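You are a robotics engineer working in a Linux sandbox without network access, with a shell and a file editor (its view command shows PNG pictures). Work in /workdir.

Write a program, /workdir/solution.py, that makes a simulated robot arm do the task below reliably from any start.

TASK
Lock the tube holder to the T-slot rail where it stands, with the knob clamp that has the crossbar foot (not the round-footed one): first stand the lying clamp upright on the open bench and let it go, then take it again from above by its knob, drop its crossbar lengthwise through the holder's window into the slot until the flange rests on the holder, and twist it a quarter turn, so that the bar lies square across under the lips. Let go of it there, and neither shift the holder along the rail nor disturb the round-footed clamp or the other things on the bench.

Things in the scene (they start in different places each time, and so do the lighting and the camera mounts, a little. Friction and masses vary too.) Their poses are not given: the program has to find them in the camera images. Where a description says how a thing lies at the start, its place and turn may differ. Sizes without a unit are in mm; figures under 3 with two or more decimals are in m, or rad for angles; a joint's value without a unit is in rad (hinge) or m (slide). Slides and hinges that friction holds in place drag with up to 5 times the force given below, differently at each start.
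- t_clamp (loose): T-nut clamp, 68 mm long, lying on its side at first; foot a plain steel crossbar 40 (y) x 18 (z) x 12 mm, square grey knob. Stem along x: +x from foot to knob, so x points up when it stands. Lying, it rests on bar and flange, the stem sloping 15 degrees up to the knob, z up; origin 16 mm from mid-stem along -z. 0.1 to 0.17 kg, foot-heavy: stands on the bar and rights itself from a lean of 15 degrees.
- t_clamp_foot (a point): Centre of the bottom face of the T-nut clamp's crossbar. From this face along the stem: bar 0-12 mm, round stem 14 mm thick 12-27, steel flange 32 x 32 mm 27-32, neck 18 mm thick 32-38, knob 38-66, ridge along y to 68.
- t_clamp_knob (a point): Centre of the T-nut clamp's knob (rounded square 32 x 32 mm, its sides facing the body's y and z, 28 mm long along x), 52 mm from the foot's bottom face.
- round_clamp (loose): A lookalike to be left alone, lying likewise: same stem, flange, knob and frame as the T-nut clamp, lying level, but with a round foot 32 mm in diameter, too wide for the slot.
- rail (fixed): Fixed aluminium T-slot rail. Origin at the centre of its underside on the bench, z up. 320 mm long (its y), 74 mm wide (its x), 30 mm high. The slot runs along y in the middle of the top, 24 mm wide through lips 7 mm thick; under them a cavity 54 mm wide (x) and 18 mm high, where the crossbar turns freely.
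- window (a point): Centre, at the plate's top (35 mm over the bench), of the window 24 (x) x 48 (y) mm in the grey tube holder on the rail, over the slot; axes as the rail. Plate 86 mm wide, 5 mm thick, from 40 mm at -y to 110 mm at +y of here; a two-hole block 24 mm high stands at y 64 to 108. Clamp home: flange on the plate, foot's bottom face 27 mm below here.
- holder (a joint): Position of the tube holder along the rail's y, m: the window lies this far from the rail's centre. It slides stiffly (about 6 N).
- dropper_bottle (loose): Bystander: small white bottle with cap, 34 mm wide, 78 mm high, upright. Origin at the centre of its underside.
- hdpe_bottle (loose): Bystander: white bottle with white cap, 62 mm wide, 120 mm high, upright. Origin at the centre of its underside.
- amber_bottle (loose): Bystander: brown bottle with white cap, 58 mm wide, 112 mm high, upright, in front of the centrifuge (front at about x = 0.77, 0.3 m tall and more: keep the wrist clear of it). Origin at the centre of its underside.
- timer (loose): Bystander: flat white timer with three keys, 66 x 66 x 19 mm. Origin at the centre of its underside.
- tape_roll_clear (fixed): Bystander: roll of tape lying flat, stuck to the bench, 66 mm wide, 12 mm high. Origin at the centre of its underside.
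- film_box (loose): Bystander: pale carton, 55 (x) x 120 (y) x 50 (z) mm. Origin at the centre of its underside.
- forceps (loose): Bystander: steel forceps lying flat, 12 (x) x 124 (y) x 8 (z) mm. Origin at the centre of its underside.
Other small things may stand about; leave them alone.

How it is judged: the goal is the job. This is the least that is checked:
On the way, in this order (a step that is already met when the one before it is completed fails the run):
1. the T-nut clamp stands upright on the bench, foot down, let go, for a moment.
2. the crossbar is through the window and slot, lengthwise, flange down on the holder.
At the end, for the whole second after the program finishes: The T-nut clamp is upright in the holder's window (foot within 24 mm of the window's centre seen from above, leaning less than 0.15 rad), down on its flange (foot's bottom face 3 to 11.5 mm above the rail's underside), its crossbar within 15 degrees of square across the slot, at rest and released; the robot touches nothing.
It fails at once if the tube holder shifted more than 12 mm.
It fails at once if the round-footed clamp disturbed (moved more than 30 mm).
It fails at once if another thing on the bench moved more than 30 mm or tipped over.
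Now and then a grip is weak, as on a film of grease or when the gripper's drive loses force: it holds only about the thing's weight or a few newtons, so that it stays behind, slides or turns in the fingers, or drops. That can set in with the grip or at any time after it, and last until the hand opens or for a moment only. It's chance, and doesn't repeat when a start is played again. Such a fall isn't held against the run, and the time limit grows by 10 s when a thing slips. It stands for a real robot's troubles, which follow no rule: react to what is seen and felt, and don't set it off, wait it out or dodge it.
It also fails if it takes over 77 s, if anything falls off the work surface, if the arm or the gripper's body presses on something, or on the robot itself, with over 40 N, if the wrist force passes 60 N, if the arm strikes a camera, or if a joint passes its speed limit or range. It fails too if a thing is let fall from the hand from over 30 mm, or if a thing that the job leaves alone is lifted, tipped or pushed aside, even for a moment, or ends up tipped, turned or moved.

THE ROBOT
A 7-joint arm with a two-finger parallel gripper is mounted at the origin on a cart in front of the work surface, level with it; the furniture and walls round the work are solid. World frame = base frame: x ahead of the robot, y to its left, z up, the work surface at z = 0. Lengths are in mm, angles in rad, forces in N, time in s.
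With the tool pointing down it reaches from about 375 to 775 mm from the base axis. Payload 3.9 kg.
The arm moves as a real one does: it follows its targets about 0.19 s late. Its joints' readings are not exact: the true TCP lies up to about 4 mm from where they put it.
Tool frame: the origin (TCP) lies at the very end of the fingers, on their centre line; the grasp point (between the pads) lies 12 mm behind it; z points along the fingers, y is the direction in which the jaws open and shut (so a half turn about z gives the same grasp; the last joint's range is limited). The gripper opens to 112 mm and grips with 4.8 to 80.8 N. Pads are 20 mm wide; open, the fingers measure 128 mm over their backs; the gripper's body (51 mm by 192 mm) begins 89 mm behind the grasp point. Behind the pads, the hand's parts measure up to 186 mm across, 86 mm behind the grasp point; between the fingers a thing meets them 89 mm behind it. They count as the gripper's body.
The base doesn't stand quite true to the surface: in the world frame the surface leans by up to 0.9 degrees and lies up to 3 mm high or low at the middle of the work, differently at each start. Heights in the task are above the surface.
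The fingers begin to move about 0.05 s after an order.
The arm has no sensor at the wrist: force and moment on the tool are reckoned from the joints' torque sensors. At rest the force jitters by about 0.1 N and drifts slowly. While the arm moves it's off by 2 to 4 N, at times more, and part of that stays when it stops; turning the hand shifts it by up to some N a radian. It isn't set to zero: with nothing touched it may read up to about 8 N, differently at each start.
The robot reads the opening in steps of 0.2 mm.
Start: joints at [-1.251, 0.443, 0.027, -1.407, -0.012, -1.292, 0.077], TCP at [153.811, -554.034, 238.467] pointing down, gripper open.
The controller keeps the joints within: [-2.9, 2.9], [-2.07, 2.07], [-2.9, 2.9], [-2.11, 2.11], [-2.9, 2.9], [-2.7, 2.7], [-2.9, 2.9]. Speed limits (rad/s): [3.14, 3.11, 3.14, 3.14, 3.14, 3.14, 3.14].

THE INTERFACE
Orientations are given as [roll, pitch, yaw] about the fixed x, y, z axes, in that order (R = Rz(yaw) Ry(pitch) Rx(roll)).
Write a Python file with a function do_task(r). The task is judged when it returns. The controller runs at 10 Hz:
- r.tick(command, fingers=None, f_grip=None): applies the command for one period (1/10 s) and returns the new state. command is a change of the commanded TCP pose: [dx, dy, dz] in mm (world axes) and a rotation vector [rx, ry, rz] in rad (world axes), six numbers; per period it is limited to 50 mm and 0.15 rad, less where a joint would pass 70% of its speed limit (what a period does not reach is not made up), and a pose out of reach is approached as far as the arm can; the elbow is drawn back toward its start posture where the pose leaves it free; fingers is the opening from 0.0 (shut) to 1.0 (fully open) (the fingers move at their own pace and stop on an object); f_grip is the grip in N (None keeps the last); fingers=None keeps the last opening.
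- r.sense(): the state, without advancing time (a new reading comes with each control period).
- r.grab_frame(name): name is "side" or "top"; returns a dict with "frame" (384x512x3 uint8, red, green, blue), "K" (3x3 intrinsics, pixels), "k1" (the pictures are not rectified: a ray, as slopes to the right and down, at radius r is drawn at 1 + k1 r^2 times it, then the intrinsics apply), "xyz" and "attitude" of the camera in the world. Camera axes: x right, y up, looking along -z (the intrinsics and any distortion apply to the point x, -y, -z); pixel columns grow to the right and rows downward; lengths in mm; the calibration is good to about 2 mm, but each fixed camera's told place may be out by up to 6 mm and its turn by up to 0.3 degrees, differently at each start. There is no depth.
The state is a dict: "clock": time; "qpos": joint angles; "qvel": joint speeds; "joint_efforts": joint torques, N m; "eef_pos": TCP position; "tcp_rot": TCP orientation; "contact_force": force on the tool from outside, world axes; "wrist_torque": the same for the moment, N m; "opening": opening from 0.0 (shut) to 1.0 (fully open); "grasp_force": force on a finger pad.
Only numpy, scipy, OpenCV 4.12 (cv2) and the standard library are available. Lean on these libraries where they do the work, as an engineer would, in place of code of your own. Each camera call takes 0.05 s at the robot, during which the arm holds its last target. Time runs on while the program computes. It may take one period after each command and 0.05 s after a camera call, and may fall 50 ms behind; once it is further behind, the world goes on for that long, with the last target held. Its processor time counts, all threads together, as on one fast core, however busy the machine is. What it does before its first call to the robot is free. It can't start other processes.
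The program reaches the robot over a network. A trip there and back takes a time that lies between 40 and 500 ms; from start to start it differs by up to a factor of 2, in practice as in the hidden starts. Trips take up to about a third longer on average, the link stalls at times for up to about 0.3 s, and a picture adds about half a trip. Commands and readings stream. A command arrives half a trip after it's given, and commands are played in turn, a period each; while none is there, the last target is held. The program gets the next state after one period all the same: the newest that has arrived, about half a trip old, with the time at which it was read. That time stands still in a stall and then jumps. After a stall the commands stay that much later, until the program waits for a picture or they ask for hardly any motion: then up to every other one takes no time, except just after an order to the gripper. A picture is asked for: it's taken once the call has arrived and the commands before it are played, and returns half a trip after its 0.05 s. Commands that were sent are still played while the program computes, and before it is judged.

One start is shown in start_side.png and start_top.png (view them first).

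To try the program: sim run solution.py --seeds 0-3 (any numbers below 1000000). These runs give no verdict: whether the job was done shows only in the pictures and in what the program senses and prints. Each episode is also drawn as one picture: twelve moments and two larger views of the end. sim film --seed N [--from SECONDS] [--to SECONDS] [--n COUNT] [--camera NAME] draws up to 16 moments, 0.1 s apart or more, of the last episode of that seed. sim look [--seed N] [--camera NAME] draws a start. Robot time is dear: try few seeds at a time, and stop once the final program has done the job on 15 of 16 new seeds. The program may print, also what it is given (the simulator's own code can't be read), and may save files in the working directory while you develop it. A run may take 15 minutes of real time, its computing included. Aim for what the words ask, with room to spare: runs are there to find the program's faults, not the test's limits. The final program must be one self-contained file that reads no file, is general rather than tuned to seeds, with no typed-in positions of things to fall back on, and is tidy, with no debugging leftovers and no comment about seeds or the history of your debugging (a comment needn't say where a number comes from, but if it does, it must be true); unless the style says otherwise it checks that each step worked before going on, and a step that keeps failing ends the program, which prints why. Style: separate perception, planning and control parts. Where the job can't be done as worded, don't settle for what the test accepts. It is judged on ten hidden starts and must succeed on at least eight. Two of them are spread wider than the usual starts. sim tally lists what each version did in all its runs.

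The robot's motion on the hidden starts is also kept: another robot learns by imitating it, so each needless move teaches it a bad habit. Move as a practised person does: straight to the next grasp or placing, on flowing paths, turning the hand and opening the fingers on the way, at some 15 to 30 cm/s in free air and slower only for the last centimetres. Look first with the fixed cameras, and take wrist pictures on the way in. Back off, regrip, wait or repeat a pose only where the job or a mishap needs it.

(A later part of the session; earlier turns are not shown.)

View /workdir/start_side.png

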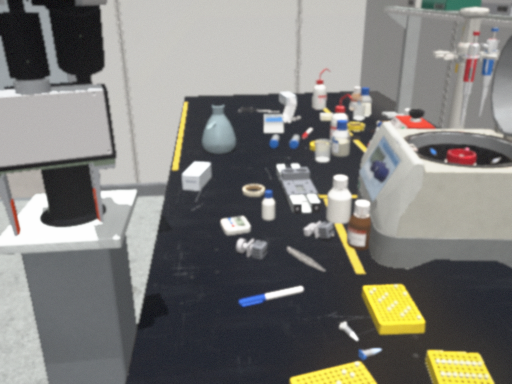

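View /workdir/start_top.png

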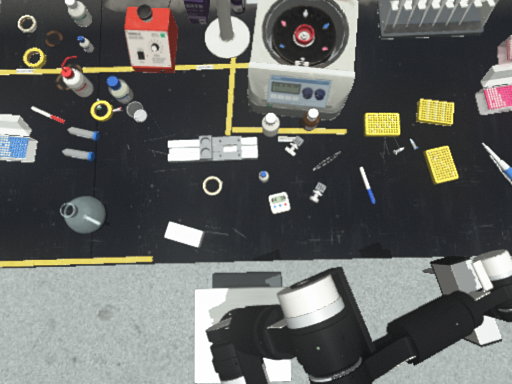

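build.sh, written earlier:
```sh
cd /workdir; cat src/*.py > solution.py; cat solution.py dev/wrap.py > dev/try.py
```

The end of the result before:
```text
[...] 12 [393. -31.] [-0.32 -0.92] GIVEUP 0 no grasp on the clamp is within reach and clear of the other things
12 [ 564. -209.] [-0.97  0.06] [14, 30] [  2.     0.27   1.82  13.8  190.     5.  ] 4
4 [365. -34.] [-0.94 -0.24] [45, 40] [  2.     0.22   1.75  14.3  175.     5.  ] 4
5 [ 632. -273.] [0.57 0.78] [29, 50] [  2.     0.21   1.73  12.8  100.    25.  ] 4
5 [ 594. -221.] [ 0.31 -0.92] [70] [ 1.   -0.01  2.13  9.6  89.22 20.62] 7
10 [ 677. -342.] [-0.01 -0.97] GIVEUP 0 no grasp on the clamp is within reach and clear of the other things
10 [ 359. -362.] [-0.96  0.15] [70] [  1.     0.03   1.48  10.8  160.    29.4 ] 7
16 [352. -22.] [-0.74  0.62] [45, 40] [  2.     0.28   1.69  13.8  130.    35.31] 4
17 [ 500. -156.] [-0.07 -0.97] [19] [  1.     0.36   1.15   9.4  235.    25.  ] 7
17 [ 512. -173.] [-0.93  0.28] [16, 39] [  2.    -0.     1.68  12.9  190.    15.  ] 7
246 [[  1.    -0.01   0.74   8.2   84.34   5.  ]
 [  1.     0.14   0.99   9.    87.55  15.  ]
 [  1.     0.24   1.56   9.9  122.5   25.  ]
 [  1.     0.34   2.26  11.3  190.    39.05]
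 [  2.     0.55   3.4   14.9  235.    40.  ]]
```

```bash
cd /workdir && sh dev/build.sh && wc -l src/*.py solution.py && cat src/1_geometry.py src/2_vision.py
```

```bash
cd /workdir && cat src/3_calibration.py src/4_scene.py
```

```bash
cd /workdir && cat src/5_perception.py
```

```bash
cd /workdir && cat src/6_planning.py
```

```bash
cd /workdir && cat src/7_control.py; cat dev/wrap.py; sim tally | tail -30
```

```text
   230 src/1_geometry.py
   258 src/2_vision.py
    87 src/3_calibration.py
   173 src/4_scene.py
   212 src/5_perception.py
   331 src/6_planning.py
   356 src/7_control.py
  1647 solution.py
  3294 total
"""Lock the tube holder to the T-slot rail with the crossbar clamp.

Geometry    poses, the arm's kinematics and the shapes of the parts.
Perception  fits rendered shapes to the two fixed cameras, and ties the cameras
            to the arm by finding the hand in the pictures.
Planning    chooses grasps, a standing place and paths, clear of the other things
            and within the joint limits.
Control     streams the paths, feels for contact and checks every step.

Lengths are in mm, angles in rad, forces in N; poses are 4 x 4 matrices.
"""
from dataclasses import dataclass
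from functools import lru_cache
from itertools import permutations, product

import cv2
import numpy as np
from scipy import ndimage
from scipy.optimize import least_squares
from scipy.spatial.transform import Rotation

cv2.setNumThreads(1)


class StepFailed(Exception):
    """A step did not work; a fresh look at the clamp may save the job."""


class GiveUp(Exception):
    """The job cannot go on."""


# =============================================================================
# Geometry
# =============================================================================

X, Y, Z = np.eye(3)
QUARTER = np.pi / 2

JOINT_LIMITS = np.array([2.9, 2.07, 2.9, 2.11, 2.9, 2.7, 2.9])
JOINT_AXES = np.array([Z, Y, Z, -Y, Z, -Y, Z])
# Each joint's place on the link before it, fitted to the robot's own readings.
JOINT_PLACES = np.array([[0, 0, 0], [0, 76.4, 276.63], [0, 0, 0], [0, -68.71, 465.62],
                         [0, 0, 0], [0, -46.3, 386.9], [0, 0, 0]])
WRIST_TO_TCP = 351.41
FULL_OPENING = 112.0

# Clamp frame used here: origin under the foot, z up the stem, y along the crossbar.
KNOB_WIDTH = 32.0
KNOB_CENTRE = 52.0
CLAMP_LENGTH = 68.0
CLAMP_MIDDLE = 36.0
FLANGE_UNDERSIDE = 27.0
RAIL_TOP, PLATE_TOP = 30.0, 35.0


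def unit(v):
    return v / np.linalg.norm(v, axis=-1, keepdims=True)


def wrap(angle, period=2 * np.pi):
    return (angle + period / 2) % period - period / 2


def shift(offset):
    """Translation(s) by the given vector(s)."""
    offset = np.asarray(offset, float)
    pose = np.tile(np.eye(4), offset.shape[:-1] + (1, 1))
    pose[..., :3, 3] = offset
    return pose


def spin(rotvec):
    """Rotation(s) by the given rotation vector(s)."""
    rotvec = np.asarray(rotvec, float)
    pose = np.tile(np.eye(4), (rotvec.size // 3, 1, 1))
    pose[:, :3, :3] = Rotation.from_rotvec(rotvec.reshape(-1, 3)).as_matrix()
    return pose.reshape(rotvec.shape[:-1] + (4, 4))


def turn(axis, angle):
    return spin(np.multiply.outer(angle, axis))


def moved(pose, points):
    """Points given in a pose's frame, in the frame the pose is given in."""
    points = np.asarray(points, float)
    if points.ndim == 1:
        return pose[..., :3, :3] @ points + pose[..., :3, 3]
    return points @ np.swapaxes(pose[..., :3, :3], -1, -2) + pose[..., None, :3, 3]


def rotation_between(a, b):
    """World rotation vector(s) that turn pose(s) a into b."""
    return Rotation.from_matrix(b[..., :3, :3] @ np.swapaxes(a[..., :3, :3], -1, -2)).as_rotvec()


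def heading(pose):
    """Turn of a pose about the vertical, read from its y axis."""
    return np.arctan2(-pose[..., 0, 1], pose[..., 1, 1])


def lean(pose):
    return np.arccos(np.clip(pose[2, 2], -1, 1))


def arm_frames(q):
    """Frames of the seven joints and of the TCP, for one or many postures."""
    links = spin(q[..., None] * JOINT_AXES)
    links[..., :3, 3] = JOINT_PLACES
    frames = [links[..., 0, :, :]]
    for i in range(1, 7):
        frames.append(frames[-1] @ links[..., i, :, :])
    frames.append(frames[-1] @ (shift(WRIST_TO_TCP * Z) * [-1, -1, 1, 1]))
    return np.stack(frames, axis=-3)


def tool_pose(q):
    return arm_frames(q)[..., 7, :, :]


# Capsules round the arm: joint frame, the two ends in that frame, radius.
LIMBS = [(2, 0 * Z, 466 * Z, 58), (3, 20 * Y, 115 * Y, 74), (3, 0 * Z, 387 * Z, 42),
         (5, -3 * Y, 80 * Y, 44), (5, 0 * Z, 108 * Z, 30)]


class Shape:
    """A solid made of convex prisms along z, each given as (outline, z range, grey level)."""

    def __init__(self, prisms):
        self.faces, self.greys, self.bounds = [], [], []
        corners, normals, owners = [], [], []
        for index, (outline, heights, grey) in enumerate(prisms):
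            n, first = len(outline), len(corners)
            corners += [(x, y, z) for z in sorted(heights) for x, y in outline]
            self.bounds.append((np.min(corners[first:], 0), np.max(corners[first:], 0)))
            faces = [range(n), range(n, 2 * n)]
            faces += [(i, (i + 1) % n, (i + 1) % n + n, i + n) for i in range(n)]
            edges = np.roll(outline, -1, 0) - outline
            normals += [-Z, Z] + [(dy, -dx, 0) for dx, dy in edges]
            self.faces += [np.array(face) + first for face in faces]
            self.greys += [grey] * len(faces)
            owners += [index] * len(faces)
        self.corners, self.normals = np.array(corners, float), unit(np.array(normals, float))
        self.owners, self.greys = np.array(owners), np.array(self.greys, float)
        self.anchors = self.corners[[face[0] for face in self.faces]]

    def facing(self, eye):
        """Indices of the faces turned toward the eye, from back to front."""
        low, high = np.moveaxis(np.array(self.bounds), 1, 0)
        above = (low[:, None] >= high[None] - 1e-6) & (eye > low[:, None])
        below = (high[:, None] <= low[None] + 1e-6) & (eye < high[:, None])
        nearer = (above | below).any(-1)
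        hides = nearer & ~nearer.T
        rank = np.full(len(low), -1)
        for place in range(len(low)):
            rank[np.argmin(np.where(rank < 0, hides[:, rank < 0].sum(1), np.inf))] = place
        seen = np.flatnonzero(((eye - self.anchors) * self.normals).sum(1) > 0)
        return seen[np.argsort(rank[self.owners[seen]], kind="stable")]


def box(xs, ys, zs, grey):
    (x0, x1), (y0, y1) = sorted(xs), sorted(ys)
    return np.array([(x0, y0), (x1, y0), (x1, y1), (x0, y1)], float), zs, grey


def rod(diameter, zs, grey, sides=8):
    angles = (np.arange(sides) + 0.5) * 2 * np.pi / sides
    return 0.51 * diameter * np.c_[np.cos(angles), np.sin(angles)], zs, grey


def clamp_shape(*lower_parts):
    knob = np.array([(16, -13), (16, 13), (13, 16), (-13, 16),
                     (-16, 13), (-16, -13), (-13, -16), (13, -16)], float)
    return Shape([*lower_parts, box((-16, 16), (-16, 16), (27, 32), 205),
                  rod(18, (32, 38), 150), (knob, (38, 66), 135)])


def hand_shape(opening):
    """The gripper in the tool frame, as measured in the pictures."""
    prisms = [box((-25.2, 25.2), (-91, 91), (-211, -114), 245),
              box((-25.2, 25.2), (-96, 96), (-114, -110), 30),
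              box((-11, 11), (-93, 93), (-110, -104), 130),
              rod(43, (-229, -211), 180)]
    for side in (-1, 1):
        pad = side * opening / 2
        prisms += [box((-25.2, 25.2), (side * 91, side * 96), (-211, -114), 30),
                   box((-17, 17), (pad + side * 3, pad + side * 37), (-104, -98), 130),
                   box((-20, 20), (pad + side * 3, pad + side * 37), (-98, -91), 180),
                   box((-16, 16), (pad + side * 3, pad + side * 12), (-91, -52), 180),
                   box((-10, 10), (pad + side * 3, pad + side * 9.4), (-52, 0), 180),
                   box((-10, 10), (pad, pad + side * 3), (-52, 0), 110)]
    return Shape(prisms)


@lru_cache(maxsize=8)
def fixture_shape(slide):
    """Rail and holder about the window's centre, which lies `slide` from the rail's centre."""
    near, far = -160 - slide, 160 - slide
    prisms = [box((-27, 27), (near, -40), (-35, -30), 250),
              box((-27, 27), (-40, 30), (-35, -30), 230),
              box((-27, 27), (30, 120), (-35, -30), 130),
              box((-27, 27), (120, far), (-35, -30), 250),
              box((-43, 43), (-40, -24), (-5, 0), 170),
              box((-43, 43), (24, 110), (-5, 0), 170),
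              box((-41, 41), (64, 108), (0, 24), 165)]
    for side in (-1, 1):
        prisms += [box((side * 27, side * 37), (near, far), (-35, -12), 220),
                   box((side * 12, side * 37), (near, far), (-12, -5), 255),
                   box((side * 13, side * 37), (near - 1, near), (-35, -5.5), 30),
                   box((side * 13, side * 37), (far, far + 1), (-35, -5.5), 30),
                   box((side * 12, side * 43), (-24, 24), (-5, 0), 170)]
    return Shape(prisms)


STEM = rod(14, (12, 27), 215)
T_CLAMP = clamp_shape(box((-9, 9), (-20, 20), (0, 12), 210), STEM)
ROUND_CLAMP = clamp_shape(rod(32, (0, 12), 210, sides=12), STEM)
CLAMP_HEAD = clamp_shape()

# The ways a clamp rests, relative to the spot on the bench under its middle.
LYING = shift(17.7 * Z) @ turn(Y, QUARTER - np.arctan2(7, 27)) @ shift(-CLAMP_MIDDLE * Z)
LEVEL = shift(16.0 * Z) @ turn(Y, QUARTER) @ shift(-CLAMP_MIDDLE * Z)
ON_BAR_END = (shift(18.1 * Z) @ turn(Y, QUARTER + np.arctan2(4, 52)) @ turn(Z, QUARTER)
              @ shift(-CLAMP_MIDDLE * Z))
BAR_IN_SLOT = [shift(17.0 * Z) @ turn(Y, angle) @ turn(Z, QUARTER) @ shift(-CLAMP_MIDDLE * Z)
               for angle in (0.6, 1.0)]
UPRIGHT = np.eye(4)


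# =============================================================================
# Perception
# =============================================================================

CAMERAS = ("top", "side")


def disc(radius):
    return cv2.getStructuringElement(cv2.MORPH_ELLIPSE, (2 * radius + 1, 2 * radius + 1))


def edges(image):
    """Image gradient, levelled off so that all clear edges count alike."""
    slopes = np.dstack(np.gradient(image))
    return slopes / (np.linalg.norm(slopes, axis=2, keepdims=True) + 20)


class Camera:
    """A camera as told, corrected by `error`: place (3), turn (3) and relative focal length."""

    def __init__(self, told, error):
        self.place = told["xyz"] + error[:3]
        turned = Rotation.from_euler("xyz", told["attitude"]) * Rotation.from_rotvec(error[3:6])
        self.axes = turned.as_matrix() * [1, -1, -1]
        self.focal = np.diag(told["K"])[:2] * (1 + error[6])
        self.centre, self.k1 = np.asarray(told["K"])[:2, 2], told["k1"]

    def depth(self, points):
        return (points - self.place) @ self.axes[:, 2]

    def project(self, points):
        local = (points - self.place) @ self.axes
        slopes = local[..., :2] / local[..., 2:]
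        bulge = 1 + self.k1 * (slopes[..., :1] ** 2 + slopes[..., 1:] ** 2)
        return slopes * bulge * self.focal + self.centre

    def point_at(self, pixel, height):
        """The point at the given world height that is drawn at the pixel."""
        drawn = (pixel - self.centre) / self.focal
        ray = self.axes @ np.r_[drawn / (1 + self.k1 * drawn @ drawn), 1]
        return self.place + ray * (height - self.place[2]) / ray[2]


class View:
    """One picture, with its camera and the arm's readings at that moment."""

    def __init__(self, name, colour, camera, q, opening):
        self.name, self.colour, self.camera = name, colour, camera
        self.q, self.opening = q, opening
        self.grey = cv2.transform(colour.astype(np.float32), np.full((1, 3), 1 / 3))
        self.hidden = np.zeros(self.grey.shape, np.uint8)
        self.backdrop = None

    def sample(self, image, points):
        """Values of an image of this view at a 2-D array of world points."""
        return cv2.remap(image, self.camera.project(points).astype(np.float32), None,
                         cv2.INTER_LINEAR)

    def hide_arm(self, subject):
        """Mark, afresh, the pixels where the arm is in front of the point `subject`."""
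        self.hidden[:] = 0
        frames = arm_frames(self.q)
        for joint, start, end, radius in LIMBS:
            centres = moved(frames[joint], np.linspace(start, end, 16))
            for (u, v), depth in zip(self.camera.project(centres), self.camera.depth(centres)):
                if radius < depth < self.camera.depth(subject):
                    size = round(radius * self.camera.focal[0] / depth)
                    cv2.circle(self.hidden, (round(u), round(v)), size, 1, -1)

    def silhouette(self, shape, pose):
        mask = np.zeros_like(self.hidden)
        pixels = np.round(self.camera.project(moved(pose, shape.corners)) * 16).astype(np.int32)
        for face in shape.faces:
            cv2.fillConvexPoly(mask, pixels[face], 1, cv2.LINE_8, 4)
        return mask

    def over_bench(self):
        """Colour less that of the dark bench, whose sheen is carried on under the things."""
        small = cv2.resize(self.colour, None, fx=0.25, fy=0.25, interpolation=cv2.INTER_AREA)
        small = small.astype(np.float32)
        region = np.zeros(small.shape[:2], np.uint8)
        corners = np.array([(330, -600, 0), (850, -600, 0), (850, 600, 0), (330, 600, 0)])
        cv2.fillConvexPoly(region, np.int32(self.camera.project(corners) / 4), 1)
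        bench = np.percentile(small[region > 0], 35, axis=0).astype(np.float32)
        for _ in range(3):
            plain = (region * (np.abs(small - bench).max(2) < 10))[..., None] * np.ones(3, np.float32)
            bench = ((cv2.GaussianBlur(plain * small, (0, 0), 7) + 1e-3 * bench)
                     / (cv2.GaussianBlur(plain, (0, 0), 7) + 1e-3))
        return self.colour - cv2.resize(bench, self.grey.shape[::-1])

    def foreground(self):
        """Masks of what is neither bench, shadow nor scratch, and of what is yellow."""
        red, green, blue = cv2.split(self.over_bench())
        contrast = np.maximum.reduce([red, green, blue, 1.3 * (red - blue)])
        broad = cv2.morphologyEx(np.uint8(contrast > 16), cv2.MORPH_OPEN, np.ones((3, 3)))
        strong = cv2.medianBlur(np.uint8(contrast > 40), 3)
        return broad | strong, np.uint8((green - blue > 35) & (green > 0.75 * red))

    def changes(self):
        """Per pixel, from -1 where the backdrop still shows to 1 where a new thing does."""
        difference = self.grey - self.backdrop
        on_dark = np.clip((difference - 15) / 7, -1, 1)
        on_light = np.clip((np.abs(difference) - 10) / 7, -0.7, 0.4)
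        return np.where(self.backdrop < 75, on_dark, on_light) * (self.hidden == 0)

    def evidence(self, levels):
        """Per pixel and grey level, the log odds of a face of that level against the backdrop."""
        def bell(deviation, width):
            return np.exp(-0.5 * (deviation / width) ** 2) / (2.5 * width)

        noise = 4 + 0.15 * np.hypot(*np.gradient(self.backdrop))
        shaded = (self.grey > 0.4 * self.backdrop) & (self.grey < self.backdrop)
        as_backdrop = 0.8 * bell(self.grey - self.backdrop, noise) + 0.3 * shaded / (self.backdrop + 1)
        as_face = bell(np.arange(256)[:, None] - levels, 0.2 * levels)[np.uint8(self.grey)]
        odds = np.log((as_face + 2e-3) / (as_backdrop[..., None] + 1e-3))
        return np.float32(odds * (self.hidden == 0)[..., None])


class Patch:
    """The part of a view around one shape, to be compared with renderings of that shape.

    Faces of one material and direction share a grey level, which is estimated from the
    picture, so the lighting need not be known. Level 0 is the gain of the background.
    """

    OVERSAMPLING = 6
    BLUR = {"top": 0.6, "side": 0.85}
    GREY_NOISE, EDGE_NOISE = 12.0, 0.25

    def __init__(self, view, shape, pose, margin=7):
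        self.view = view
        pixels = view.camera.project(moved(pose, shape.corners))
        limit = np.array(view.grey.shape[::-1])
        self.corner = np.clip(np.floor(pixels.min(0)).astype(int) - margin, 0, limit - 4)
        end = np.clip(np.ceil(pixels.max(0)).astype(int) + margin + 1, self.corner + 4, limit)
        self.area = np.s_[self.corner[1]:end[1], self.corner[0]:end[0]]
        self.grey = view.grey[self.area]
        self.usable = (view.hidden[self.area] == 0).astype(np.float32)
        self.faces = shape.facing(moved(np.linalg.inv(pose), view.camera.place))
        looks = np.c_[shape.greys, shape.normals.round(2)][self.faces]
        kinds, labels = np.unique(looks, axis=0, return_inverse=True)
        self.labels = (labels.ravel() + 1).tolist()
        upward = np.clip(kinds[:, 1:] @ pose[2, :3], 0, 1)
        dark = np.percentile(self.grey, 20) + 1
        self.expected = np.float32([dark, *(kinds[:, 0] * (0.6 + 0.4 * upward))])
        self.levels = self.expected
        self.texture = np.ones((*self.grey.shape, len(self.levels)), np.float32)
        if view.backdrop is not None:
            self.texture[..., 0] = view.backdrop[self.area] / dark
        cells = np.arange(self.grey.size).reshape(self.grey.shape) * len(self.levels)
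        self.cells = cells.repeat(self.OVERSAMPLING, 0).repeat(self.OVERSAMPLING, 1)

    def coverage(self, shape, pose, offset=(0, 0)):
        """Share of each pixel taken by the background and by each kind of face."""
        pixels = self.view.camera.project(moved(pose, shape.corners)) + offset - self.corner
        fine = np.round(((pixels + 0.5) * self.OVERSAMPLING - 0.5) * 16).astype(np.int32)
        canvas = np.zeros(self.cells.shape, np.uint8)
        for face, label in zip(self.faces, self.labels):
            cv2.fillConvexPoly(canvas, fine[shape.faces[face]], label, cv2.LINE_8, 4)
        counts = np.bincount((self.cells + canvas).ravel(), minlength=self.texture.size)
        shares = counts.astype(np.float32).reshape(self.texture.shape) / self.OVERSAMPLING ** 2
        return cv2.GaussianBlur(shares, (5, 5), self.BLUR[self.view.name])

    def seek(self, coverage, slack):
        """The whole-pixel offset at which the rendering's edges best meet the picture's."""
        reach = min(round(2.5 * slack), 6)
        picture = np.pad(edges(self.grey), [(reach, reach), (reach, reach), (0, 0)])
        rendering = edges((coverage * self.texture) @ self.expected) * self.usable[..., None]
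        scores = cv2.matchTemplate(picture, rendering, cv2.TM_CCORR) + 1e-3
        offsets = np.dstack(np.meshgrid(*[np.arange(-reach, reach + 1)] * 2)).reshape(-1, 2)
        return offsets[np.argmax(scores.ravel() / (1 + 0.02 * (offsets ** 2).sum(1) / slack ** 2))]

    def compare(self, coverage, local):
        """Grey levels that best explain the picture, the residuals and their noise.

        With `local`, the levels of large regions may vary, as with shadows and clutter.
        """
        design = (coverage * self.texture).reshape(-1, len(self.levels))
        pull = (0.12 * self.expected + 3) ** -2.0
        weights = self.usable / 30 ** 2
        if self.view.backdrop is None:
            weights = weights * ((coverage[..., 0] < 0.9) | (self.grey < self.levels[0] + 25))
        for _ in range(2):
            weighted = design.T * weights.ravel()
            self.levels = np.linalg.solve(weighted @ design + np.diag(pull),
                                          weighted @ self.grey.ravel() + pull * self.expected)
            residual = self.grey - (design @ self.levels).reshape(self.grey.shape)
            weights = self.usable / (4 * self.GREY_NOISE ** 2 + residual ** 2)
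        paint = self.texture * self.levels
        if local:
            pure = (coverage > 0.97) * self.usable[..., None]
            for kind in np.flatnonzero(pure.sum((0, 1)) > 80):
                inner = cv2.erode(pure[..., kind], disc(1))
                paint[..., kind] += (cv2.GaussianBlur(inner * residual, (0, 0), 1.5)
                                     / (cv2.GaussianBlur(inner, (0, 0), 1.5) + 1e-3))
        rendering = np.einsum("ijk,ijk->ij", coverage, paint)
        noise = self.GREY_NOISE + self.EDGE_NOISE * np.hypot(*np.gradient(rendering))
        return paint, self.grey - rendering, noise

    def misfit(self, coverage, errors):
        """Mean robust error over the shape and its rim; implausibly dark faces count too."""
        near = cv2.dilate((coverage[..., 0] < 0.8).astype(np.uint8), disc(1)) * self.usable
        too_dark = 10 * np.clip(0.6 - self.levels / self.expected, 0, None)
        costs = np.log1p(errors ** 2) + coverage[..., 1:] @ too_dark[1:]
        return float(((near * costs).sum() + 1) / (near.sum() + 1))


@dataclass
class Fit:
    shape: Shape
    pose: np.ndarray
    values: np.ndarray
    offsets: np.ndarray     # per view, pixels
    spreads: np.ndarray     # how sharply each view alone places the shape, pixels
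    misfits: np.ndarray     # per view


def fit_shape(views, model, start=(), steps=(), priors=(), slack=1e-3, rounds=(3, 2)):
    """Fit model(values) -> (shape, pose) to the views by robust Gauss-Newton steps.

    `steps` are changes of the values that move the image by about half a pixel, `priors`
    how far the values may stray. Each picture may also be offset, by about `slack` pixels.
    `rounds` counts the steps against a plain background, then against a varying one.
    """
    n = len(start)
    slacks = np.broadcast_to(slack, len(views))
    first = np.r_[start, np.zeros(2 * len(views))]
    strides = np.r_[steps, np.full(2 * len(views), 0.5)]
    stiffness = np.diag(np.r_[priors, slacks.repeat(2)] ** -2.0)
    placed = model(first[:n])
    patches = [Patch(view, *placed) for view in views]
    state = np.concatenate([start] + [patch.seek(patch.coverage(*placed), s) if s >= 1 else (0, 0)
                                      for patch, s in zip(patches, slacks)]).astype(float)
    for local in [False] * rounds[0] + [True] * rounds[1]:
        normal, gradient = stiffness.copy(), stiffness @ (first - state)
        misfits, spreads = [], []
        nudged = [(model(state[:n] + d), model(state[:n] - d)) for d in np.diag(strides[:n])]
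        for i, patch in enumerate(patches):
            own = [n + 2 * i, n + 2 * i + 1]
            coverage = patch.coverage(*placed, state[own])
            paint, residual, noise = patch.compare(coverage, local)
            changes = [(patch.coverage(*more, state[own]) - patch.coverage(*less, state[own]))
                       / np.float32(2 * step) for (more, less), step in zip(nudged, steps)]
            changes += [cv2.Sobel(coverage, -1, dx, 1 - dx, ksize=1, scale=-0.5) for dx in (1, 0)]
            jacobian = np.array([np.einsum("ijk,ijk->ij", c, paint).ravel() for c in changes])
            weighted = jacobian * (patch.usable / (noise ** 2 + residual ** 2 / 2)).ravel()
            information = weighted @ jacobian.T
            used = list(range(n)) + own
            normal[np.ix_(used, used)] += information
            gradient[used] += weighted @ residual.ravel()
            misfits.append(patch.misfit(coverage, residual / noise))
            spreads.append(np.diag(np.linalg.inv(information[n:, n:] + 0.01 * np.eye(2))) ** 0.5)
        change = 1.25 * np.linalg.solve(normal, gradient)
        state += change / max(1.0, np.abs(change / strides).max() / 3)
        placed = model(state[:n])
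    return Fit(*placed, state[:n], state[n:].reshape(-1, 2), np.array(spreads), np.array(misfits))
```

```text
class Calibration:
    """Errors of the cameras, the joint readings and the bench plane, estimated together.

    The evidence is where the hand shows in the pictures, and where things on the bench
    show in both cameras.
    """

    CAMERA_SPREAD = [3.0] * 3 + [0.0026] * 3 + [0.002]
    SPREAD = np.array(CAMERA_SPREAD * 2 + [0.002] * 7 + [2.0, 0.007, 0.007])
    JOINTS, BENCH = slice(14, 21), slice(21, 24)
    MID_REACH = np.array([575.0, 0.0])
    HAND_MARK = -150 * Z

    def __init__(self, told):
        self.told = told
        self.errors = np.zeros(len(self.SPREAD))
        self.spots = np.zeros((0, 2))
        self.hand_sightings, self.spot_sightings = [], []

    def camera(self, name):
        first = 7 * CAMERAS.index(name)
        return Camera(self.told[name], self.errors[first:first + 7])

    def tool(self, q):
        """The true tool pose at the given joint readings."""
        return tool_pose(q + self.errors[self.JOINTS])

    def bench_height(self, xy):
        level, *slope = self.errors[self.BENCH]
        return level + (np.asarray(xy) - self.MID_REACH) @ slope

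    def on_bench(self, xy, yaw):
        """Frame(s) lying on the bench."""
        _, along_x, along_y = self.errors[self.BENCH]
        place = np.concatenate([xy, self.bench_height(xy)[..., None]], axis=-1)
        return shift(place) @ spin([along_y, -along_x, 0]) @ turn(Z, yaw)

    def sight_hand(self, view):
        """Find the hand in a view and keep that as evidence, if it shows well."""
        shape, pose = hand_shape(view.opening), self.tool(view.q)
        mark = moved(pose, self.HAND_MARK)
        view.hide_arm(mark)
        known = sum(name == view.name for name, *_ in self.hand_sightings) >= 2
        fit = fit_shape([view], lambda _: (shape, pose), slack=1.0 if known else 2.5, rounds=(1, 4))
        if fit.misfits[0] < 0.9 and fit.spreads.max() < 0.5:
            pixel = view.camera.project(mark) + fit.offsets[0]
            self.hand_sightings.append((view.name, view.q, pixel, self.pixel_spreads(fit)[0]))

    @staticmethod
    def pixel_spreads(fit):
        return np.hypot(0.15, 2.5 * fit.spreads)

    def add_spot(self, views, fit, mark):
        """Keep where both views show the point `mark` of a thing fitted on the bench."""
        point = moved(fit.pose, mark)
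        index, height = len(self.spots), point[2] - self.bench_height(point[:2])
        self.spots = np.vstack([self.spots, point[:2]])
        for view, offset, spread in zip(views, fit.offsets, self.pixel_spreads(fit)):
            pixel = view.camera.project(point) + offset
            self.spot_sightings.append((view.name, index, height, pixel, spread))
        return index, np.linalg.inv(self.on_bench(point[:2], 0.0)) @ fit.pose

    def spot_pose(self, spot):
        """Pose, by the present calibration, of a thing kept with add_spot."""
        index, relative = spot
        return self.on_bench(self.spots[index], 0.0) @ relative

    def solve(self):
        count = len(self.SPREAD)
        postures = np.array([q for _, q, _, _ in self.hand_sightings])

        def residuals(values):
            self.errors, self.spots = values[:count] * self.SPREAD, values[count:].reshape(-1, 2)
            cameras = {name: self.camera(name) for name in CAMERAS}
            tools = iter(self.tool(postures) if len(postures) else ())
            misses = [(cameras[name].project(moved(next(tools), self.HAND_MARK)) - pixel) / spread
                      for name, _, pixel, spread in self.hand_sightings]
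            for name, index, height, pixel, spread in self.spot_sightings:
                point = np.r_[self.spots[index], self.bench_height(self.spots[index]) + height]
                misses.append((cameras[name].project(point) - pixel) / spread)
            misses = np.concatenate(misses)
            return np.r_[values[:count], misses / (1 + (misses / 2.5) ** 2) ** 0.3]

        start = np.r_[self.errors / self.SPREAD, self.spots.ravel()]
        residuals(least_squares(residuals, start, method="lm", ftol=1e-2, x_scale=1.0).x)


class BenchGrid:
    """Square cells over the bench within the arm's reach."""

    CELL = 5.0
    ORIGIN = np.array([315.0, -800.0])
    XY = ORIGIN + CELL * np.dstack(np.mgrid[:130, :300])
    WORK = (np.linalg.norm(XY, axis=2) < 800) & (np.abs(XY[..., 1]) < 480)

    @classmethod
    def points(cls, calibration, height):
        return np.dstack([cls.XY, calibration.bench_height(cls.XY) + height])

    @classmethod
    def cells(cls, xy):
        index = np.rint((xy - cls.ORIGIN) / cls.CELL).astype(int)
        return tuple(np.clip(index[..., i], 0, cls.XY.shape[i] - 1) for i in (0, 1))


def find_fixture(views, calibration):
    """Fit rail and holder; the fit's pose is that of the window's centre."""
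    top = views[0]
    plan = top.sample(top.over_bench()[..., 1].copy(), BenchGrid.points(calibration, 25.0))
    bright = cv2.pyrDown(np.clip(plan / 70, 0, 1))
    around = 2 * BenchGrid.CELL * np.dstack(np.mgrid[-19:20, -19:20])
    yaws, scores = np.radians(np.arange(-90, 90, 3)), []
    for yaw in yaws:
        outside = (np.abs(around @ turn(Z, yaw)[:2, :2]) - [40, 160]).max(2)
        inner, rim = outside < 0, (outside > 5) & (outside < 24)
        scores.append(cv2.filter2D(bright, -1, inner / inner.sum() - rim / rim.sum()))
    scores = np.array(scores) * BenchGrid.WORK[::2, ::2]
    best, row, column = np.unravel_index(scores.argmax(), scores.shape)
    if scores.max() < 0.5:
        raise GiveUp("the rail is not to be seen")
    centre, yaw = BenchGrid.XY[2 * row, 2 * column], yaws[best]

    # The holder's plate is the darkest stretch of its length along the lips.
    along = np.arange(-154, 155, 2.0)
    lips = np.array([[(x, y, PLATE_TOP) for y in along] for x in (-24, 24)])
    profile = top.sample(top.grey, moved(calibration.on_bench(centre, yaw), lips)).max(0)
    plate_middle = along[37 + np.convolve(profile, np.ones(75), "valid").argmin()]

    def model(values):
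        *xy, rail_yaw, slide = values
        return (fixture_shape(slide),
                calibration.on_bench(xy, rail_yaw) @ shift([0, slide, PLATE_TOP]))

    tuning = dict(steps=[1.5, 1.5, 0.012, 1.5], priors=[10, 10, 0.1, 20])
    either_way = [fit_shape([top], model, [*centre, yaw + flip, sign * plate_middle - 35],
                            rounds=(5, 0), **tuning) for flip, sign in [(0, 1), (np.pi, -1)]]
    rough = min(either_way, key=lambda fit: fit.misfits[0])
    return fit_shape(views, model, rough.values, slack=[1e-3, 2.5], rounds=(1, 4), **tuning)


def clamp_candidates(top, calibration, fixture):
    """Places and turns (x, y, yaw) at which the top view looks like a lying clamp, best first."""
    allowed = np.zeros_like(top.hidden)
    outline = top.camera.project(BenchGrid.points(calibration, 20.0)[BenchGrid.WORK])
    cv2.fillConvexPoly(allowed, cv2.convexHull(outline.astype(np.int32)), 1)
    left, up, width, height = cv2.boundingRect(allowed)
    area = np.s_[up:up + height, left:left + width]
    allowed[top.silhouette(fixture.shape, fixture.pose) > 0] = 0

    picture = cv2.split(edges(top.grey[area]))
    yaws, scores = np.radians(np.arange(0, 360, 12)), []
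    for yaw in yaws:
        pose = calibration.on_bench(calibration.MID_REACH, yaw) @ LYING
        patch = Patch(top, T_CLAMP, pose, margin=2)
        template = edges(patch.coverage(T_CLAMP, pose)
                         @ np.r_[np.median(top.grey[area]), patch.expected[1:]])
        u, v = top.camera.project(moved(pose, CLAMP_MIDDLE * Z)) - patch.corner
        scores.append(sum(cv2.filter2D(picture[i], -1, template[..., i], anchor=(round(u), round(v)))
                          for i in (0, 1)) / (template ** 2).sum())
    peaks, turns = np.max(scores, 0) * allowed[area], yaws[np.argmax(scores, 0)]
    for _ in range(6):
        u, v = cv2.minMaxLoc(peaks)[3]
        cv2.circle(peaks, (u, v), 10, 0, -1)
        yield [*top.camera.point_at(np.array([left + u, up + v]), 18.0)[:2], turns[v, u]]


def find_clamps(views, calibration, fixture):
    """Fit the T-nut clamp and the round-footed one, as they lie at the start."""
    def fit(shape, posture, start):
        def model(values):
            return shape, calibration.on_bench(values[:2], values[2]) @ posture

        tuning = dict(steps=[1.5, 1.5, 0.06], priors=[8, 8, 0.4])
        rough = fit_shape(views[:1], model, start, rounds=(3, 0), **tuning)
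        return fit_shape(views, model, rough.values, slack=[1e-3, 1.5], rounds=(1, 2), **tuning)

    def misfit(pair):
        return sum(each.misfits.mean() for each in pair)

    fits = []
    for start in clamp_candidates(views[0], calibration, fixture):
        fits.append((fit(T_CLAMP, LYING, start), fit(ROUND_CLAMP, LEVEL, start)))
        pairs = sorted(((a[0], b[1]) for a, b in permutations(fits, 2)), key=misfit)
        if pairs and misfit(pairs[0]) < 0.8:
            break
    if pairs[0][0].misfits.min() > 1.0:
        raise GiveUp("the T-nut clamp is not to be seen")
    return pairs[0]


class Obstacles:
    """Heights of all but the T-nut clamp over the bench, and the distances to them."""

    LAYERS = BenchGrid.CELL * np.arange(80)
    HORIZON = 40.0
    FLAT, BOTTLE, TALL = 12.0, 122.0, 330.0
    CENTRIFUGE_FROM_X = 745.0

    def __init__(self, views, calibration, clamp, known):
        """`clamp` and each of `known` are (shape, pose); the rest is carved from the views."""
        self.calibration = calibration
        top, side = views
        (above, yellow), (beside, _) = top.foreground(), side.foreground()
        marking = yellow > cv2.dilate(cv2.morphologyEx(yellow, cv2.MORPH_OPEN, disc(4)), disc(2))
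        above[cv2.dilate(np.uint8(marking), disc(1)) > 0] = 0
        for shape, pose in [clamp, *known]:
            above[cv2.dilate(top.silhouette(shape, pose), disc(1)) > 0] = 0
        above = cv2.morphologyEx(cv2.medianBlur(above, 3), cv2.MORPH_CLOSE, disc(2))
        beside = cv2.dilate(cv2.morphologyEx(beside, cv2.MORPH_CLOSE, disc(2)), disc(1))

        # Narrow things are flat; the others rise as far as both views allow.
        footprint = top.sample(above, BenchGrid.points(calibration, 0.0))
        standing = footprint & cv2.dilate(cv2.erode(footprint, disc(3)), disc(4))
        heights = self.FLAT * footprint
        for level in np.arange(10.0, self.BOTTLE, 10.0):
            points = BenchGrid.points(calibration, level)
            standing &= top.sample(above, points) & side.sample(beside, points)
            heights[standing > 0] = min(level + 10, self.BOTTLE)
        for outline in cv2.findContours(footprint, cv2.RETR_EXTERNAL, cv2.CHAIN_APPROX_SIMPLE)[0]:
            inside = cv2.fillPoly(np.zeros_like(footprint), [outline], 1) > 0
            heights[inside] = np.minimum(heights[inside], self.height_limit(outline))
        bulky = cv2.morphologyEx(footprint & (BenchGrid.XY[..., 0] > self.CENTRIFUGE_FROM_X),
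                                 cv2.MORPH_OPEN, np.ones((9, 21)))
        heights[np.maximum.accumulate(bulky, axis=0) > 0] = self.TALL
        for shape, pose in known:
            corners = moved(pose, shape.corners)
            tops = corners[:, 2] - calibration.bench_height(corners[:, :2])
            cells = np.int32(BenchGrid.cells(corners[:, :2]))[::-1].T
            drawn = np.zeros_like(heights)
            for face in sorted(shape.faces, key=lambda face: tops[face].max()):
                cv2.fillConvexPoly(drawn, cells[face], tops[face].max())
            heights = np.maximum(heights, drawn)
        self.heights = heights

        gaps = np.array([
            cv2.distanceTransform((heights <= level).astype(np.uint8), cv2.DIST_L2, 5)
            for level in self.LAYERS - BenchGrid.CELL / 2 * (self.LAYERS > 0)])
        level_squares = (BenchGrid.CELL * np.minimum(gaps, self.HORIZON / BenchGrid.CELL)) ** 2
        squares = level_squares.copy()
        for up in range(1, round(self.HORIZON / BenchGrid.CELL)):
            squares[up:] = np.minimum(squares[up:], level_squares[:-up] + (up * BenchGrid.CELL) ** 2)
        self.distances = np.sqrt(squares)

    def height_limit(self, outline):
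        """The timer and the carton are known by their outlines, and are lower than they carve."""
        width, length = np.sort(cv2.minAreaRect(outline)[1]) * BenchGrid.CELL
        filled = cv2.contourArea(outline) * BenchGrid.CELL ** 2 / (width * length + 1)
        if 60 < width and length < 82 and filled > 0.8:
            return 22.0
        if 50 < width < 75 and 115 < length < 145 and filled > 0.86:
            return 53.0
        return self.BOTTLE

    def distance(self, points):
        """Distance from world points to the nearest thing, up to the horizon."""
        over = points[..., 2] - self.calibration.bench_height(points[..., :2])
        layer = np.clip(np.rint(over / BenchGrid.CELL).astype(int), 0, len(self.LAYERS) - 1)
        return self.distances[(layer, *BenchGrid.cells(points[..., :2]))]
```

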